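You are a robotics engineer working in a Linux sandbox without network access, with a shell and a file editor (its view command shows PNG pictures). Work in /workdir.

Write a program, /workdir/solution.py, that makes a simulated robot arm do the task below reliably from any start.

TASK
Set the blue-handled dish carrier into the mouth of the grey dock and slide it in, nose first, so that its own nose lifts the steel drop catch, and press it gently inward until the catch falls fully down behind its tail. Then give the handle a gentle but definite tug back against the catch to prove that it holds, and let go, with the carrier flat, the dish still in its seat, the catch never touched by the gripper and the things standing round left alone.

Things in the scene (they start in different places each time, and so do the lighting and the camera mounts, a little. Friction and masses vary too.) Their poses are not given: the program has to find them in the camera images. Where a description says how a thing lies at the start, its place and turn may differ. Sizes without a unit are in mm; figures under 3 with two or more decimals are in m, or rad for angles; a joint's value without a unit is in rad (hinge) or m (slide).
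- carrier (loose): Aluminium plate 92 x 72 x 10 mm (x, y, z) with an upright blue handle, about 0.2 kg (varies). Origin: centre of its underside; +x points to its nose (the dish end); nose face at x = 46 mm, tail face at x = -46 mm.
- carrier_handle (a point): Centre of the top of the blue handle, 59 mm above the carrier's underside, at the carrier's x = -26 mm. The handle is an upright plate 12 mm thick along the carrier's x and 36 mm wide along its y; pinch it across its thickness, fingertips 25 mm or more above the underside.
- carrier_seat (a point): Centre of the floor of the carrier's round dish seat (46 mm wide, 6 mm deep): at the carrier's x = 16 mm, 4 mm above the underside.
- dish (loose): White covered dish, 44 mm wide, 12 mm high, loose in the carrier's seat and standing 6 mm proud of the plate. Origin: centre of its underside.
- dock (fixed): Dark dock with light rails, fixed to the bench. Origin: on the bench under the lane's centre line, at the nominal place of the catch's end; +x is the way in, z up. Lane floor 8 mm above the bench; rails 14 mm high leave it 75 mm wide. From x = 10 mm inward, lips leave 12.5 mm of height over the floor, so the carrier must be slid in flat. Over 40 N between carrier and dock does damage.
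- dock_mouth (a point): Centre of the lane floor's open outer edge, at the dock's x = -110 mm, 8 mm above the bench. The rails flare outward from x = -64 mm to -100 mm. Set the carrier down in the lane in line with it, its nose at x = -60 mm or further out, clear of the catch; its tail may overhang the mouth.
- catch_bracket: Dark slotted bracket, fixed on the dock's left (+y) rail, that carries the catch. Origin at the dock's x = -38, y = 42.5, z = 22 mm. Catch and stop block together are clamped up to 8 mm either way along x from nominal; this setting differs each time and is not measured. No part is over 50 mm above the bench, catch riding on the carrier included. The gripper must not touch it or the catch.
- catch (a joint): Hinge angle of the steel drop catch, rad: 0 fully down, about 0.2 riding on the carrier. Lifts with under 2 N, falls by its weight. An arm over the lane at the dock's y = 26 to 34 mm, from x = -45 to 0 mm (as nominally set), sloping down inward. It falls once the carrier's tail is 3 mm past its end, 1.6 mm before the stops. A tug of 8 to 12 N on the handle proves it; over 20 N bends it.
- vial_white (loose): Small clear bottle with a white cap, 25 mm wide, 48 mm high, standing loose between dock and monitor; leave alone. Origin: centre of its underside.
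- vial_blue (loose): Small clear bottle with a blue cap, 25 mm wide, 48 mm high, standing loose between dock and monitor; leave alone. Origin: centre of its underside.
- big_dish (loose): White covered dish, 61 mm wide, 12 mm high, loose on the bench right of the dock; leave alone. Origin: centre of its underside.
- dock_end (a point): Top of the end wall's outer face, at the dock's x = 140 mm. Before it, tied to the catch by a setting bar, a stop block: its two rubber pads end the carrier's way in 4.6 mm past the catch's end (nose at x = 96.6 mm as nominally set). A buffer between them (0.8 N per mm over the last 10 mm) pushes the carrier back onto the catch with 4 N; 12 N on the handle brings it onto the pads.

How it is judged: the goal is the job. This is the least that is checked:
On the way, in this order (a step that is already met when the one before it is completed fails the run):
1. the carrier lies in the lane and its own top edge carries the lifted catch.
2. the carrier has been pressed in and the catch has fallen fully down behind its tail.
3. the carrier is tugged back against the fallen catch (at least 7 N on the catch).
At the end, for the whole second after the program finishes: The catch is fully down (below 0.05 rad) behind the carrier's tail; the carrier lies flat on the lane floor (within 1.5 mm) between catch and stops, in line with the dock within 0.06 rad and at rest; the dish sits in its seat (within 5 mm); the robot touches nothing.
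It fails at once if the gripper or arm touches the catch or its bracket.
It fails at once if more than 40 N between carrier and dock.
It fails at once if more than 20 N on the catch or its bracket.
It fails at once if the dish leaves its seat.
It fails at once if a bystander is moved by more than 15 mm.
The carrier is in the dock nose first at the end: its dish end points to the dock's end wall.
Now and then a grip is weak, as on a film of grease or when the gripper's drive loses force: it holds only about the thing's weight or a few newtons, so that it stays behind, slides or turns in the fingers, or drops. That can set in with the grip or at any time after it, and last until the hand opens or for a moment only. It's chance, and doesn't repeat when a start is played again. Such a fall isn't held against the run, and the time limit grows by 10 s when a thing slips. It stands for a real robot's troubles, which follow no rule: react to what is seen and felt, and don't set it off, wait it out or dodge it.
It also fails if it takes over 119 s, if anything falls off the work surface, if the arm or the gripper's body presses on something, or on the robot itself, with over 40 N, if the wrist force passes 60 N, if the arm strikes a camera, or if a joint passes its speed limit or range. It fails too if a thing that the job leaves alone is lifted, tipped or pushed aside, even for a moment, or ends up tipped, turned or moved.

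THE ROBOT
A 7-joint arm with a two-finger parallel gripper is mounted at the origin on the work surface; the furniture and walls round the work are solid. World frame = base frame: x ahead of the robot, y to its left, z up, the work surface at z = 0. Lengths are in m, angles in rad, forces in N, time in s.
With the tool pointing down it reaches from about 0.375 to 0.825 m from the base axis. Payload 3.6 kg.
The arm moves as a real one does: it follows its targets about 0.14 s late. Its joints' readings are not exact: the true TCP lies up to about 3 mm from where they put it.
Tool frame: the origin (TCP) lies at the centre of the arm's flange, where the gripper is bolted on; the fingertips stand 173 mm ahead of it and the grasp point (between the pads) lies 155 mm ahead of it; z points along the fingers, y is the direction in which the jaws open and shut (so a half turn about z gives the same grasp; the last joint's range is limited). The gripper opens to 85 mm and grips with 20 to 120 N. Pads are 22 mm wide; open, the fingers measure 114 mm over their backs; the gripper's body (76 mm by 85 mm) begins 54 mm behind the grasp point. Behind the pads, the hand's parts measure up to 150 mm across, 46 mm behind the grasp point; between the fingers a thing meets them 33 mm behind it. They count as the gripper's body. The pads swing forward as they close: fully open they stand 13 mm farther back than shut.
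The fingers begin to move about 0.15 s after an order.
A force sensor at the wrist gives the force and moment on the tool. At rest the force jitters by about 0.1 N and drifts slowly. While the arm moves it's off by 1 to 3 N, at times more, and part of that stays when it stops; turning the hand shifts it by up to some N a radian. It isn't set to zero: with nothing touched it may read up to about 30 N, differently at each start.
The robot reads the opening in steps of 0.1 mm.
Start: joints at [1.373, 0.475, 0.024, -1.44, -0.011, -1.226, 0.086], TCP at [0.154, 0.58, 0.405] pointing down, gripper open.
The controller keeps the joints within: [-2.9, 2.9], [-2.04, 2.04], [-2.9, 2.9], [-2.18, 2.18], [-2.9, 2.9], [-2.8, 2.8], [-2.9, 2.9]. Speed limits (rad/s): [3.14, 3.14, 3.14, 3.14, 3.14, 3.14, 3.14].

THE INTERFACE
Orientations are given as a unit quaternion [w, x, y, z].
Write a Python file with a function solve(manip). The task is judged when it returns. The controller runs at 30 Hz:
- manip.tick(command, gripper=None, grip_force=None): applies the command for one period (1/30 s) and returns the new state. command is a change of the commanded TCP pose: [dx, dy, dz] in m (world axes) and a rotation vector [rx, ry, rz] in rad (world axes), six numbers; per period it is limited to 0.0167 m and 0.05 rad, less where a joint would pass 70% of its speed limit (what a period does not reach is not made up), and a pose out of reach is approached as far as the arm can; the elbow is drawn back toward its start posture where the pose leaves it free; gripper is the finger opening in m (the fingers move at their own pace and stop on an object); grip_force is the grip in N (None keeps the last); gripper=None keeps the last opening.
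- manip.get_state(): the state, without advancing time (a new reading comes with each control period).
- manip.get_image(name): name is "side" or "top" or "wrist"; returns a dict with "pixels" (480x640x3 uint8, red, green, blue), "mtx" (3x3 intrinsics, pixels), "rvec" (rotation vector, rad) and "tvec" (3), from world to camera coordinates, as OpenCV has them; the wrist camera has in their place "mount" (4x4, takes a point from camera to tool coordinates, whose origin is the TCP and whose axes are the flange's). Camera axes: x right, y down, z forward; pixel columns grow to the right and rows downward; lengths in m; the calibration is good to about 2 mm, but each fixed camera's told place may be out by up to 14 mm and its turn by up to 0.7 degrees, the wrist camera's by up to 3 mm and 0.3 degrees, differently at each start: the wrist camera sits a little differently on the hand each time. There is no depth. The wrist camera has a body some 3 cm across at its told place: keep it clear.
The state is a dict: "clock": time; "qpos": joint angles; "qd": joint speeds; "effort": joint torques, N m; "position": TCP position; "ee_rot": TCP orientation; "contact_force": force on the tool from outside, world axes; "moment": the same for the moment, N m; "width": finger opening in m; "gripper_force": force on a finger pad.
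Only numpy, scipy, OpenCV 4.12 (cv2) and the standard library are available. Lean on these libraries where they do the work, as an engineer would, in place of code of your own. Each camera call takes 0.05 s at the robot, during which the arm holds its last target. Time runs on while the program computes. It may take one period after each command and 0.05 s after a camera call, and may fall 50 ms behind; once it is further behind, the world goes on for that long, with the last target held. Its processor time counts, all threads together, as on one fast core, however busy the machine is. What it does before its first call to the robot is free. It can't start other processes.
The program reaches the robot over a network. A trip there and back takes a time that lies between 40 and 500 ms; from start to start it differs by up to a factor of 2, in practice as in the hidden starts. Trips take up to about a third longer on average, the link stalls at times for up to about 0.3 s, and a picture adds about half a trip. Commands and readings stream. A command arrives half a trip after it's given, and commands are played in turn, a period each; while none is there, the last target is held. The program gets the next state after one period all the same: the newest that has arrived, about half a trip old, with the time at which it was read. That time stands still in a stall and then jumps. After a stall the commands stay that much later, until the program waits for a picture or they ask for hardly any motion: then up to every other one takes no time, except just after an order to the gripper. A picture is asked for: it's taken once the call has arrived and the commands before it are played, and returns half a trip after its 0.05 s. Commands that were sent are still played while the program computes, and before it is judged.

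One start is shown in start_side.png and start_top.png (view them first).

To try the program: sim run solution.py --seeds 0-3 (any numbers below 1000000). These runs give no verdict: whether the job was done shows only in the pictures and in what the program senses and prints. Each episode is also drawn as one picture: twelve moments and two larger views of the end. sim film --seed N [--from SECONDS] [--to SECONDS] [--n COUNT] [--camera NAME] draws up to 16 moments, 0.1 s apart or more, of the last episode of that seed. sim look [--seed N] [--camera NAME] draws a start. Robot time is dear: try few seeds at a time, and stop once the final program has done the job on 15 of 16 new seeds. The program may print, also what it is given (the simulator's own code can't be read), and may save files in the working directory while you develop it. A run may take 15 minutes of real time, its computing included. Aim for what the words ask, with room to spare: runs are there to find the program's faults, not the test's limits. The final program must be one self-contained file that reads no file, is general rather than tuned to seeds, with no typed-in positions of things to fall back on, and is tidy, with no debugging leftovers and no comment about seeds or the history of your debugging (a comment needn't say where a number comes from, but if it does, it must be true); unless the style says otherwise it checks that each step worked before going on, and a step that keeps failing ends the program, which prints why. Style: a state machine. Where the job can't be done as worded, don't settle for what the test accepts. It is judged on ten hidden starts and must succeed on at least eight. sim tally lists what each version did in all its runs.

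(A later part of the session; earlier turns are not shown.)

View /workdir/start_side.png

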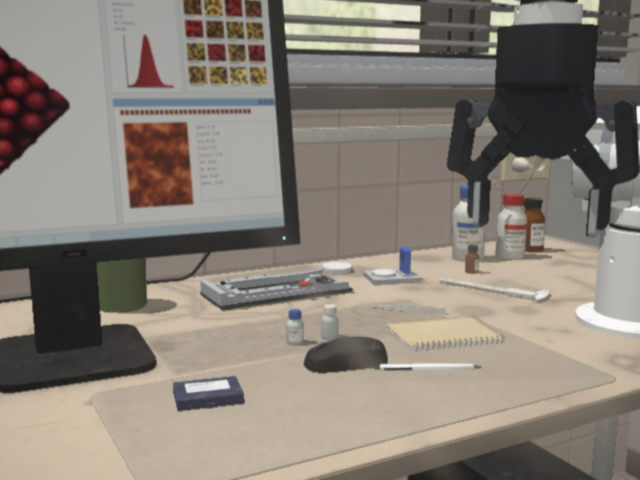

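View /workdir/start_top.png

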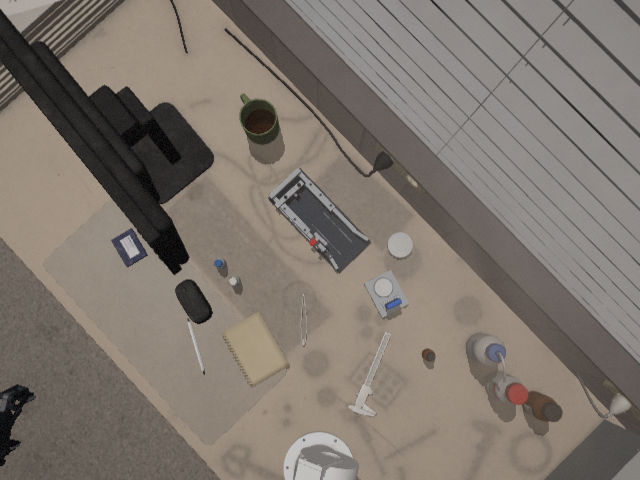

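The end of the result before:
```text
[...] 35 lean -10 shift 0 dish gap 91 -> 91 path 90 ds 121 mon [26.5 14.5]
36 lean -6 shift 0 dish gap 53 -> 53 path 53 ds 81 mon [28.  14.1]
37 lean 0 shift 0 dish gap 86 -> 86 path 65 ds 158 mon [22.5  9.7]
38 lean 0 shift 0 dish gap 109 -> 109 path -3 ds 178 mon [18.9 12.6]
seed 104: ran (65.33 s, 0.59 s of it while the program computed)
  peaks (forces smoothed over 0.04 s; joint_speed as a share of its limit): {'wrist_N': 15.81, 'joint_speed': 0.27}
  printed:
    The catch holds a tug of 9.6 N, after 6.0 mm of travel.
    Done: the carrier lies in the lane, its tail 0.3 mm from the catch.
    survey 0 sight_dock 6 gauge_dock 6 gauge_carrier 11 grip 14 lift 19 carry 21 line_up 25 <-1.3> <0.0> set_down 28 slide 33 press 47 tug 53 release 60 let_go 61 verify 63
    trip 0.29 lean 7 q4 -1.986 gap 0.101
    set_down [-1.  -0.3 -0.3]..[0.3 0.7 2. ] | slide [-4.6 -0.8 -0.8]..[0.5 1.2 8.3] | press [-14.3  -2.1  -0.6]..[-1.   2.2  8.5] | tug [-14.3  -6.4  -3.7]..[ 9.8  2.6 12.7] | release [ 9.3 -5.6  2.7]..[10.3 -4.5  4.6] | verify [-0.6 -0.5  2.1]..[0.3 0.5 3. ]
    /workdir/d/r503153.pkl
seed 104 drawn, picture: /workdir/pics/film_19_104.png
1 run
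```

```bash
cd /workdir; mkinj(){ cat solution.py dbg.py; cat <<E
_R0=_Rec
class _Rec(_R0):
    plan=$1; n=Counter(); left=0
    def tick(s,c,gripper=None,grip_force=None):
        s.n[s.tag]+=1
        if s.plan.get(s.tag)==s.n[s.tag]: s.left=24; gripper=.014
        elif s.left:
            s.left-=1
            if s.left==16 and gripper is None: gripper=0
        r=_R0.tick(s,c,gripper,grip_force)
        return dict(r,width=.0109,gripper_force=60) if s.left else r
E
cat dbg2.py; }
mkinj "dict(carry=30,tug=130)" > inj1.py; mkinj "dict(line_up=1)" > inj2.py; sim run inj1.py --seeds 106; sim run inj2.py --seeds 107
```

```bash
cd /workdir; cat job.py; awk 'length>100' solution.py; wc -l solution.py
```

```text
seed 106: stopped at 119.01 s: out of time (119.01 s, 0.99 s of it while the program computed)
  peaks (forces smoothed over 0.04 s; joint_speed as a share of its limit): {'wrist_N': 44.01, 'joint_speed': 0.27}
  printed:
    23.6 s, carry: the handle has left the fingers
    27.9 s, gauge_carrier: the carrier lies off to one side, looking again
    35.6 s, grip: the fingers have no firm hold on the handle
    66.4 s, slide: the carrier jams in the lane
    68.8 s, free_up: the carrier has slipped in the fingers
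    104.0 s, tug: the catch has not fallen
    survey 0 sight_dock 6 gauge_dock 7 gauge_carrier 11 grip 14 lift 19 carry 21 let_go 24 gauge_carrier 25 gauge_carrier 28 grip 30 let_go 36 gauge_carrier 38 grip 39 lift 44 carry 46 line_up 48 <-1.2> <-0.1> set_down 51 slide 54 free_up 66 put_down 69 (43 [-1.4  0.7  1.1] 1.4) (43 [-1.2  0.7  9.1] 1.4) (43 [-1.1  0.5 17. ] 1.3) (38 [-0.9  1.2 25.2] 3.3) let_go 70 gauge_carrier 72 grip 74 slide 80 press 87 tug 97 press 104 tug 113
    trip 0.31 lean 20 q4 -2.139 gap 0.031
    set_down [-0.8 -0.5 -0.5]..[0.7 2.7 8.3] | slide [-11.3  -3.6  -2.4]..[ 2.5  7.1 20.8] | press [-16.2  -2.6  -0.2]..[4.5 3.5 9. ] | tug [-16.5  -6.    0.9]..[ 3.8  4.6 11.2]
    /workdir/d/r537349.pkl
seed 106 drawn, picture: /workdir/pics/film_20_106.png
1 run
seed 107: ran (83.49 s, 0.88 s of it while the program computed)
  peaks (forces smoothed over 0.04 s; joint_speed as a share of its limit): {'wrist_N': 14.77, 'joint_speed': 0.24}
  printed:
    27.6 s, line_up: the handle has left the fingers
    The catch holds a tug of 9.5 N, after 5.4 mm of travel.
    Done: the carrier lies in the lane, its tail 0.0 mm from the catch.
    survey 0 sight_dock 6 gauge_dock 7 gauge_carrier 11 grip 15 lift 20 carry 22 line_up 27 let_go 28 gauge_carrier 29 grip 31 lift 36 carry 38 line_up 40 <-0.6> set_down 41 slide 45 press 59 tug 67 release 78 let_go 79 verify 81
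    trip 0.26 lean 0 q4 -2.050 gap 0.049
    set_down [-0.4 -0.3 -0.3]..[0.5 0.7 2.2] | slide [-4.  -3.1 -0.3]..[0.3 2.3 4.9] | press [-14.4  -2.    2.9]..[-3.5  4.   8.4] | tug [-14.4  -6.8  -4.8]..[10.   1.4  9.1] | release [ 9.2 -3.9  5.4]..[10.  -2.7  7. ] | verify [-0.1 -0.2  2.3]..[0.3 0.5 3.2]
    /workdir/d/r531981.pkl
seed 107 drawn, picture: /workdir/pics/film_21_107.png
1 run
```

```text


# ---------------------------------------------------------------- the job

# Limits of the free space in the room, as distances from the base toward and along the wall.
WALL_NORMAL = unit(np.array([1.0, -1.0, 0.0]))
ALONG_WALL = unit(np.array([1.0, 1.0, 0.0]))
WALL_DISTANCE = 0.585
WALL_MARGIN = 12 * MM
PLUG_DEPTH = 45 * MM        # a plug and its cable stand out from the wall beside the dock
CAMERA_RADIUS = 15 * MM
AISLE_BEGIN = 0.43          # from here on, the wrist's housing could meet the monitor's back
AISLE_LEFT = 0.34           # unless the wrist's centre keeps to the wall's side of this
SWING_RADIUS = 0.41         # the hand swings in close to the base, inside the furniture
SWING_HEIGHT = 0.40

POINTING_DOWN = pose(rotvec=(np.pi, 0, 0))
GRASP_DEPTH = 0.155
GRASP_ON_CARRIER = np.array([-26, 0, 50]) * MM
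VIEW_OPENING, GRASP_OPENING = 70 * MM, 34 * MM
GRIP_FORCE, WEAK_GRIP = 60, 40
HOVER = 60 * MM
CARRY_HEIGHT = 31 * MM      # of the carrier's underside; the rails end at 22 mm
APPROACH = -86 * MM         # the nose's place in the dock where the descent begins
WEIGHT = 2.2
SLIDE_LOAD, PRESS_LOAD = 2.3, 4.0       # on the lane floor, the carrier's weight included
PRESS_FORCE, TUG_FORCE, JAM_FORCE = 12.5, 10.0, 11.0
# Against the nose's place in the dock, how far the hand may run on before it feels a jam, in mm.
SLIDE_STRIDES = (-57, -45, -8, 4, 16, 28, 66, 80), (3.5, 9, 9, 5.5, 5.5, 9, 9, 3)
MOST_TRIES = 4


class Setback(Exception):
    """A step did not work; `state` is where the job takes up again."""

    def __init__(self, reason, state):
        super().__init__(reason)
        self.state = state


def grasp_pose(lean):
    """Tool in the carrier's frame: jaws along x, camera on the right, hand leaning to the left."""
    return (flat_pose(GRASP_ON_CARRIER, -np.pi / 2) @ POINTING_DOWN
            @ pose(rotvec=(0, lean, 0)) @ pose((0, 0, -GRASP_DEPTH)))


def swing_pose(bearing, yaw):
    place = (SWING_RADIUS * np.cos(bearing), SWING_RADIUS * np.sin(bearing), SWING_HEIGHT)
    return flat_pose(place, yaw) @ POINTING_DOWN


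def has_room(tool):
    """Whether the pose is within reach and leaves the wrist clear of the monitor."""
    wrist = apply(tool, WRIST_IN_TOOL)
    in_aisle = wrist @ ALONG_WALL < AISLE_BEGIN or wrist @ WALL_NORMAL > AISLE_LEFT
    return in_aisle and spare_reach(tool) > 0


def lean_with_room(wanted, carriers):
    """Greatest lean, up to the wanted one, that has room at all these carrier poses."""
    leans = np.arange(wanted, -14 * DEG, -DEG)
    return next((a for a in leans if all(has_room(c @ grasp_pose(a)) for c in carriers)), leans[-1])


class Job:
    """State machine: each state is a method that returns the next one, or raises a Setback."""

    def __init__(self, manip):
        self.arm = Arm(manip)
        self.dock = self.carrier = None
        self.camera_in_tool = None
        self.hold = None            # tool in the carrier's frame
        self.held_extent = None     # the handle's outline in the picture, just after the grip
        self.held_width = None
        self.free_force = None      # wrist reading with the carrier hanging free
        self.wanted_shift = 0
        self.press_force = PRESS_FORCE
        self.pressed = False

    def run(self):
        state, setbacks = self.survey, Counter()
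        while state:
            try:
                state = state()
            except Setback as setback:
                name = state.__name__
                setbacks[name] += 1
                print(f"{self.arm.state['clock']:.1f} s, {name}: {setback}")
                if setbacks[name] >= MOST_TRIES:
                    print(f"Giving up: '{name}' keeps failing.")
                    return
                state = setback.state

    # ---- planning

    def in_dock(self, nose, height):
        """Carrier pose on the lane's centre line."""
        return self.dock @ pose((nose - NOSE, 0, height))

    def nudged(self, frame, inward, left, up):
        return pose(self.dock[:3, :3] @ [inward, left, up]) @ frame

    def in_lane(self):
        return between_rails(self.carrier, self.dock)

    def wall_gap(self, tool):
        return WALL_DISTANCE - WALL_NORMAL @ apply(tool, self.camera_in_tool) - CAMERA_RADIUS

    def lean_for(self, carrier, gap):
        """Least lean that keeps the camera this far from the wall."""
        leans = np.arange(0, 21) * DEG
        return next((a for a in leans if self.wall_gap(carrier @ grasp_pose(a)) >= gap), leans[-1])

    def choose_grasp(self):
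        """Lean as far as the wall demands and there is room for; if these clash, shift first."""
        latched = self.in_dock(100 * MM, FLOOR)
        places = [self.carrier, latched]
        if not self.in_lane():
            places.append(self.in_dock(APPROACH, CARRY_HEIGHT))
        wanted = max(self.lean_for(self.carrier, WALL_MARGIN),
                     self.lean_for(latched, PLUG_DEPTH + WALL_MARGIN))
        lean = lean_with_room(wanted, places)
        lacking = WALL_MARGIN - self.wall_gap(self.carrier @ grasp_pose(lean))
        self.wanted_shift = lacking + 3 * MM if lacking > WALL_MARGIN / 3 else 0
        return grasp_pose(wanted if self.wanted_shift else lean)

    # ---- sensing

    def held(self):
        """Pose of the carrier in the hand."""
        return self.arm.pose @ inv(self.hold)

    def nose(self, tool):
        """Place of the held carrier's nose along the dock."""
        return (inv(self.dock) @ tool @ inv(self.hold))[0, 3] + NOSE

    def load(self, span=0.1):
        """Force of the dock on the held carrier, in the dock's axes."""
        return (self.arm.force(span) - self.free_force) @ self.dock[:3, :3]

    def feel_grip(self):
        width = self.arm.state["width"]
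        if width < self.held_width - 3 * MM:
            raise Setback("the handle has left the fingers", self.let_go)
        squeeze = self.arm.recent("gripper_force", 0.1).max()
        if width > self.held_width + 2.5 * MM or squeeze < WEAK_GRIP:
            raise Setback("the grip has gone weak", self.put_down)

    def feel_carry(self):
        self.feel_grip()
        if np.linalg.norm(self.arm.force() - self.arm.force(1.0)) > 7:
            raise Setback("the carrier met something on the way", self.put_down)

    def see_grip(self, view):
        extent = handle_extent(view, self.held())
        self.feel_grip()
        along_pads = np.abs(COMPASS[:, 1]) > 0.9
        if extent is None or np.abs(extent - self.held_extent)[along_pads].max() > 3.5:
            raise Setback("the carrier has slipped in the fingers", self.put_down)

    # ---- moving in contact

    def glide(self, speed, rest, floor_load=SLIDE_LOAD):
        """One period along the lane, giving way to the rails and bearing lightly on the floor.

        The hand stays within a few mm of the pose `rest` across the lane and in height. The arm
        bends down under a push and up under a pull: so a high floor load slows the way in, and
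        the way out is aimed downward.
        """
        self.feel_grip()
        arm = self.arm
        along, side, floor = self.load()
        sideways, upward = np.clip(0.08 * np.array([side, floor - floor_load]), -0.8, 0.8) * MM
        if speed > 0:
            speed *= np.interp(floor, (5, 12), (1, 0.25))
            upward = max(upward, -0.12 * MM) if floor > -1.5 else upward
        elif floor < 8 and along > -11:
            upward += 0.25 * speed * arm.delay
        if self.held()[2, 3] < FLOOR - 4 * MM:
            upward = max(upward, 0)
        axes, target = self.dock[:3, :3], arm.target.copy()
        offset = (target[:3, 3] - rest[:3, 3]) @ axes
        offset += np.array([speed, sideways / arm.delay, upward / arm.delay]) / RATE
        offset[1:] = np.clip(offset[1:], -7 * MM, 4 * MM)
        target[:3, 3] = rest[:3, 3] + axes @ offset
        arm.step(target)

    def servo(self, force, gain, rest):
        """One period toward a force on the handle, positive inward; the gain is in m per N."""
        step = np.clip((force + self.load()[0]) * gain, -3 * MM, 3 * MM)
        self.glide(step / self.arm.delay, rest, PRESS_LOAD)

    def back_off(self):
        """Take the strain off at once and draw back a little."""
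        target = self.arm.target.copy()
        target[:3, 3] = self.arm.pose[:3, 3]
        self.arm.move(target, 0.2)
        self.arm.move(self.nudged(target, -9 * MM, 0, 0), 0.015)
        self.arm.settle()

    # ---- states

    def survey(self):
        view = self.arm.look("top")
        dock_score, self.dock = spot_dock(view)
        carrier_score, self.carrier = spot_carrier(view)
        if min(dock_score, carrier_score) < 0.6:
            raise Setback("dock or carrier not found from above", self.survey)
        return self.swing_in

    def swing_in(self):
        start = self.arm.target
        first = np.array([bearing_of(start), bearing_of(start) - 40 * DEG])
        last = np.array([bearing_of(self.dock), yaw_of(self.dock) - np.pi / 2])
        self.arm.step(start, VIEW_OPENING)
        self.arm.move(swing_pose(*first), 0.18)
        self.arm.follow(lambda share: swing_pose(*(first + share * (last - first))), 2.6)
        self.arm.settle()
        return self.sight_dock

    def sight_dock(self):
        """Take the top camera's error out of both rough poses."""
        view, guesses = self.arm.look(), turned(self.dock, 4 * DEG, 2 * DEG)
        self.camera_in_tool = apply(inv(self.arm.pose), view.eye)
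        score, dock = match_parts(view, DOCK_PARTS, guesses, 50 * MM, 0.5)
        if score < 0.5:
            raise Setback("the wrist camera does not see the dock", self.sight_dock)
        self.carrier = pose(dock[:3, 3] - self.dock[:3, 3]) @ self.carrier
        self.dock = dock
        return self.gauge_dock

    def gauge_dock(self):
        above = self.in_dock(45 * MM, HOVER)
        lean = lean_with_room(self.lean_for(above, PLUG_DEPTH + WALL_MARGIN), [above])
        self.arm.move(above @ grasp_pose(lean))
        self.arm.settle()
        dock = measure_dock(self.arm.look(), self.dock)
        if dock is None:
            raise Setback("the dock's edges do not fit", self.gauge_dock)
        self.dock = dock
        return self.gauge_carrier

    def gauge_carrier(self):
        self.arm.move(raised(self.carrier @ self.choose_grasp(), HOVER))
        self.arm.settle()
        carrier = locate_carrier(self.arm.look(), self.carrier, self.dock)
        if carrier is None:
            raise Setback("the carrier is not where it was expected", self.search)
        if slant_of(carrier) > 25 * DEG:
            raise Setback("the carrier lies too steeply to be gripped", self.gauge_carrier)
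        surprise = np.linalg.norm((carrier - self.carrier)[:2, 3])
        self.carrier = carrier
        if surprise > 25 * MM:
            raise Setback("the carrier lies off to one side, looking again", self.gauge_carrier)
        return self.grip

    def search(self):
        """Look for a lost carrier from higher up."""
        self.arm.move(swing_pose(bearing_of(self.carrier), yaw_of(self.dock) - np.pi / 2))
        self.arm.settle()
        view = self.arm.look()
        carrier = locate_carrier(view, self.carrier, self.dock)
        if carrier is None:
            score, spotted = spot_carrier(view)
            carrier = spotted if score > 0.7 else self.carrier
        self.carrier = carrier
        return self.gauge_carrier

    def grip(self):
        arm, grasp = self.arm, self.choose_grasp()
        goal = self.carrier @ grasp
        arm.step(arm.target, GRASP_OPENING)
        arm.reach(self.carrier @ raised(grasp, 36 * MM))
        arm.move(goal, 0.05)
        arm.settle()
        self.free_force = arm.force(0.2) - [0, 0, WEIGHT]
        self.hold = grasp
        self.hold[1:3, 3] = (inv(self.carrier) @ arm.pose)[1:3, 3]
        arm.set_fingers(0, GRIP_FORCE)
        self.held_width = arm.state["width"]
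        self.held_extent = handle_extent(arm.look(), self.held())
        if (not 9 * MM < self.held_width < 14.5 * MM or self.held_extent is None
                or arm.state["gripper_force"] < WEAK_GRIP):
            raise Setback("the fingers have no firm hold on the handle", self.let_go)
        if not self.in_lane():
            return self.lift
        return self.tug if self.pressed else self.slide

    def lift(self):
        sag = NOSE * np.sin(slant_of(self.carrier))
        height = max(CARRY_HEIGHT + sag - self.carrier[2, 3], 8 * MM)
        near_catch = over_floor(self.carrier, self.dock)
        back = 2 * max(self.nose(self.arm.pose) + 64 * MM, 0) if near_catch else 0
        self.arm.move(self.nudged(self.arm.target, -back, 0, height), 0.04, self.feel_grip)
        self.arm.wait(0.3)
        self.see_grip(self.arm.look())
        return self.shift if self.wanted_shift else self.carry

    def shift(self):
        """Bring the carrier away from the wall, to grip it afresh with less lean."""
        goal = pose(-self.wanted_shift * WALL_NORMAL) @ self.arm.target
        self.arm.move(goal, 0.05, self.feel_carry)
        return self.put_down

    def carry(self):
        """Go to above the mouth, with a look at the grip before the carrier is over the dock."""
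        arm = self.arm
        x, y, _ = (inv(self.dock) @ self.carrier)[:3, 3]
        short_of_dock = MOUTH - 10 * MM
        if x + NOSE < short_of_dock - 15 * MM:
            aside = y * (APPROACH - short_of_dock) / (APPROACH - x - NOSE)
            halt = self.in_dock(short_of_dock, CARRY_HEIGHT) @ pose((0, aside, 0)) @ self.hold
            arm.move(outward(halt, max(0, -spare_reach(halt))), 0.09, self.feel_carry)
            arm.wait(0.2)
            self.see_grip(self.arm.look())
        arm.reach(self.in_dock(APPROACH, CARRY_HEIGHT) @ self.hold, 0.06, self.feel_carry)
        return self.line_up

    def line_up(self):
        """Centre the carrier over the lane by sight, which takes out the play in the joints."""
        for _ in range(3):
            self.arm.wait(0.4)
            view = self.arm.look()
            self.see_grip(view)
            offset = measure_offset(view, self.held(), self.dock)
            if offset is None:
                raise Setback("carrier and lane cannot be made out together", self.set_down)
            self.arm.move(self.nudged(self.arm.target, 0, -offset, 0), 0.02)
            if abs(offset) < 0.8 * MM:
                break
        return self.set_down

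    def set_down(self):
        """Land while moving inward, so that no joint has to reverse, and stick, on the floor."""
        arm = self.arm
        arm.wait(0.2)
        self.free_force = arm.force(0.2)
        height = CARRY_HEIGHT - FLOOR
        on_floor = arm.target[2, 3] - height
        sinks = deque(maxlen=round(arm.delay * RATE))       # sent, but not yet felt
        while self.load()[2] < (1.3 if height < 6 * MM else 4):
            if height < -5 * MM:
                raise Setback("the lane floor was not felt", self.let_go)
            self.feel_grip()
            sink = np.clip(height - 0.8 * MM, 0.35 * MM, 7 * MM) / arm.delay / RATE
            inward = max(0.4 * sink, 1.2 * MM / arm.delay / RATE)
            arm.step(self.nudged(arm.target, inward, 0, -sink))
            sinks.append(sink)
            height -= sink
        if arm.pose[2, 3] > on_floor + 9 * MM:
            arm.move(arm.pose, 0.05)
            raise Setback("the carrier came to rest above the lane floor", self.let_go)
        arm.step(raised(arm.target, 0.8 * sum(sinks)))
        return self.slide

    def slide(self):
        """Slide in until just short of the buffer; slowly where the flare ends and the lips begin."""
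        arm = self.arm
        rest, start = arm.target, self.nose(arm.pose)
        for _ in range(35 * RATE):
            nose = self.nose(arm.target)
            if nose > 80 * MM:
                return self.press
            if -self.load()[0] > JAM_FORCE or np.linalg.norm(self.load()) > 2 * JAM_FORCE:
                break
            stride = np.interp(nose / MM, *SLIDE_STRIDES) * MM
            ramp = 3 * MM + 0.8 * max(self.nose(arm.pose) - start, 0)
            self.glide(min(stride / arm.delay, ramp), rest)
        raise Setback("the carrier jams in the lane", self.free_up)

    def free_up(self):
        self.back_off()
        view = self.arm.look()
        self.see_grip(view)
        offset = measure_offset(view, self.held(), self.dock)
        if offset is not None:
            self.arm.move(self.nudged(self.arm.target, 0, -offset, 0), 0.01)
        return self.slide

    def press(self):
        rest = self.arm.target
        for _ in range(20 * RATE):
            self.servo(self.press_force + 2.5, 0.3 * MM, rest)
            inward, side, floor = self.load(0.3) * [-1, 1, 1]
            rubbing = min(0.4 * (abs(side) + max(floor - SLIDE_LOAD, 0)), 1.5)
            if inward > self.press_force + rubbing:
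                if self.nose(self.arm.pose) > 83 * MM:
                    self.pressed = True
                    return self.tug
                break
        self.back_off()
        raise Setback("the carrier does not reach the stops", self.let_go)

    def tug(self):
        rest, start = self.arm.target, self.nose(self.arm.pose)
        for _ in range(20 * RATE):
            self.servo(-TUG_FORCE - 2, 0.14 * MM, rest)
            pull, way_back = self.load(0.4)[0], start - self.nose(self.arm.pose)
            if way_back > 12 * MM:
                self.press_force += 2
                self.pressed = False
                raise Setback("the catch has not fallen", self.press)
            if pull > TUG_FORCE - 0.5:
                print(f"The catch holds a tug of {pull:.1f} N, after {way_back / MM:.1f} mm of travel.")
                return self.release
        raise Setback("the tug does not build up", self.let_go)

    def release(self):
        self.arm.move(self.nudged(self.arm.target, 3 * MM, 0, 0.7 * MM), 0.004)
        self.let_go()
        return self.verify

    def verify(self):
        self.arm.settle()
        view = self.arm.look()
        carrier = locate_carrier(view, self.carrier, self.dock)
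        tabs = [apply(inv(self.dock), centre) - TAB_IN_DOCK
                for centre in view.blobs(view.red, TAB_IN_DOCK[2], 40e-6)]
        if carrier is None or not tabs:
            self.arm.move(raised(self.arm.target, 15 * MM))
            raise Setback("carrier or catch cannot be made out", self.verify)
        self.carrier = carrier
        catch_end = min(tabs, key=np.linalg.norm)[0]
        gap = (inv(self.dock) @ carrier)[0, 3] - NOSE - catch_end
        if not self.in_lane() or gap < -3 * MM:
            self.pressed = False
            raise Setback("the carrier does not lie behind the catch", self.gauge_carrier)
        print(f"Done: the carrier lies in the lane, its tail {gap / MM:.1f} mm from the catch.")
        return None

    def put_down(self):
        """Lower the carrier onto whatever is under it."""
        arm = self.arm
        arm.wait(0.2)
        view = arm.look()
        held = self.held()
        seen, support = max((measure_carrier(view, raised(held, -drop), self.dock, SPREAD_HELD)
                             for drop in np.arange(0, 30, 8) * MM), key=lambda fit: fit[1])
        sunk = support >= LEAST_SUPPORT and seen[2, 3] < held[2, 3] - 4 * MM
        x, y, height = (inv(self.dock) @ (seen if sunk else held))[:3, 3]
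        level = FLOOR if x + NOSE > MOUTH and abs(y) < 90 * MM else 0
        lowest, hanging = arm.target[2, 3] - height + level, arm.force()[2]
        while arm.target[2, 3] > lowest and arm.force()[2] < hanging + 4:
            arm.step(raised(arm.target, -min(7 * MM / arm.delay, 20 * MM) / RATE))
        return self.let_go

    def let_go(self):
        arm = self.arm
        arm.set_fingers(GRASP_OPENING)
        left = self.held()
        level = FLOOR if over_floor(left, self.dock) else 0
        self.carrier = flat_pose((*left[:2, 3], level), yaw_of(left))
        arm.move(raised(arm.target, level + HOVER - left[2, 3]), 0.08)
        arm.step(arm.target, VIEW_OPENING)
        return self.gauge_carrier


def solve(manip):
    Job(manip).run()
        self.follow(path, 0.25 + max(np.linalg.norm(shift) / speed, np.linalg.norm(turn) / 0.6), watch)
        """Slide in until just short of the buffer; slowly where the flare ends and the lips begin."""
                print(f"The catch holds a tug of {pull:.1f} N, after {way_back / MM:.1f} mm of travel.")
964 solution.py
```

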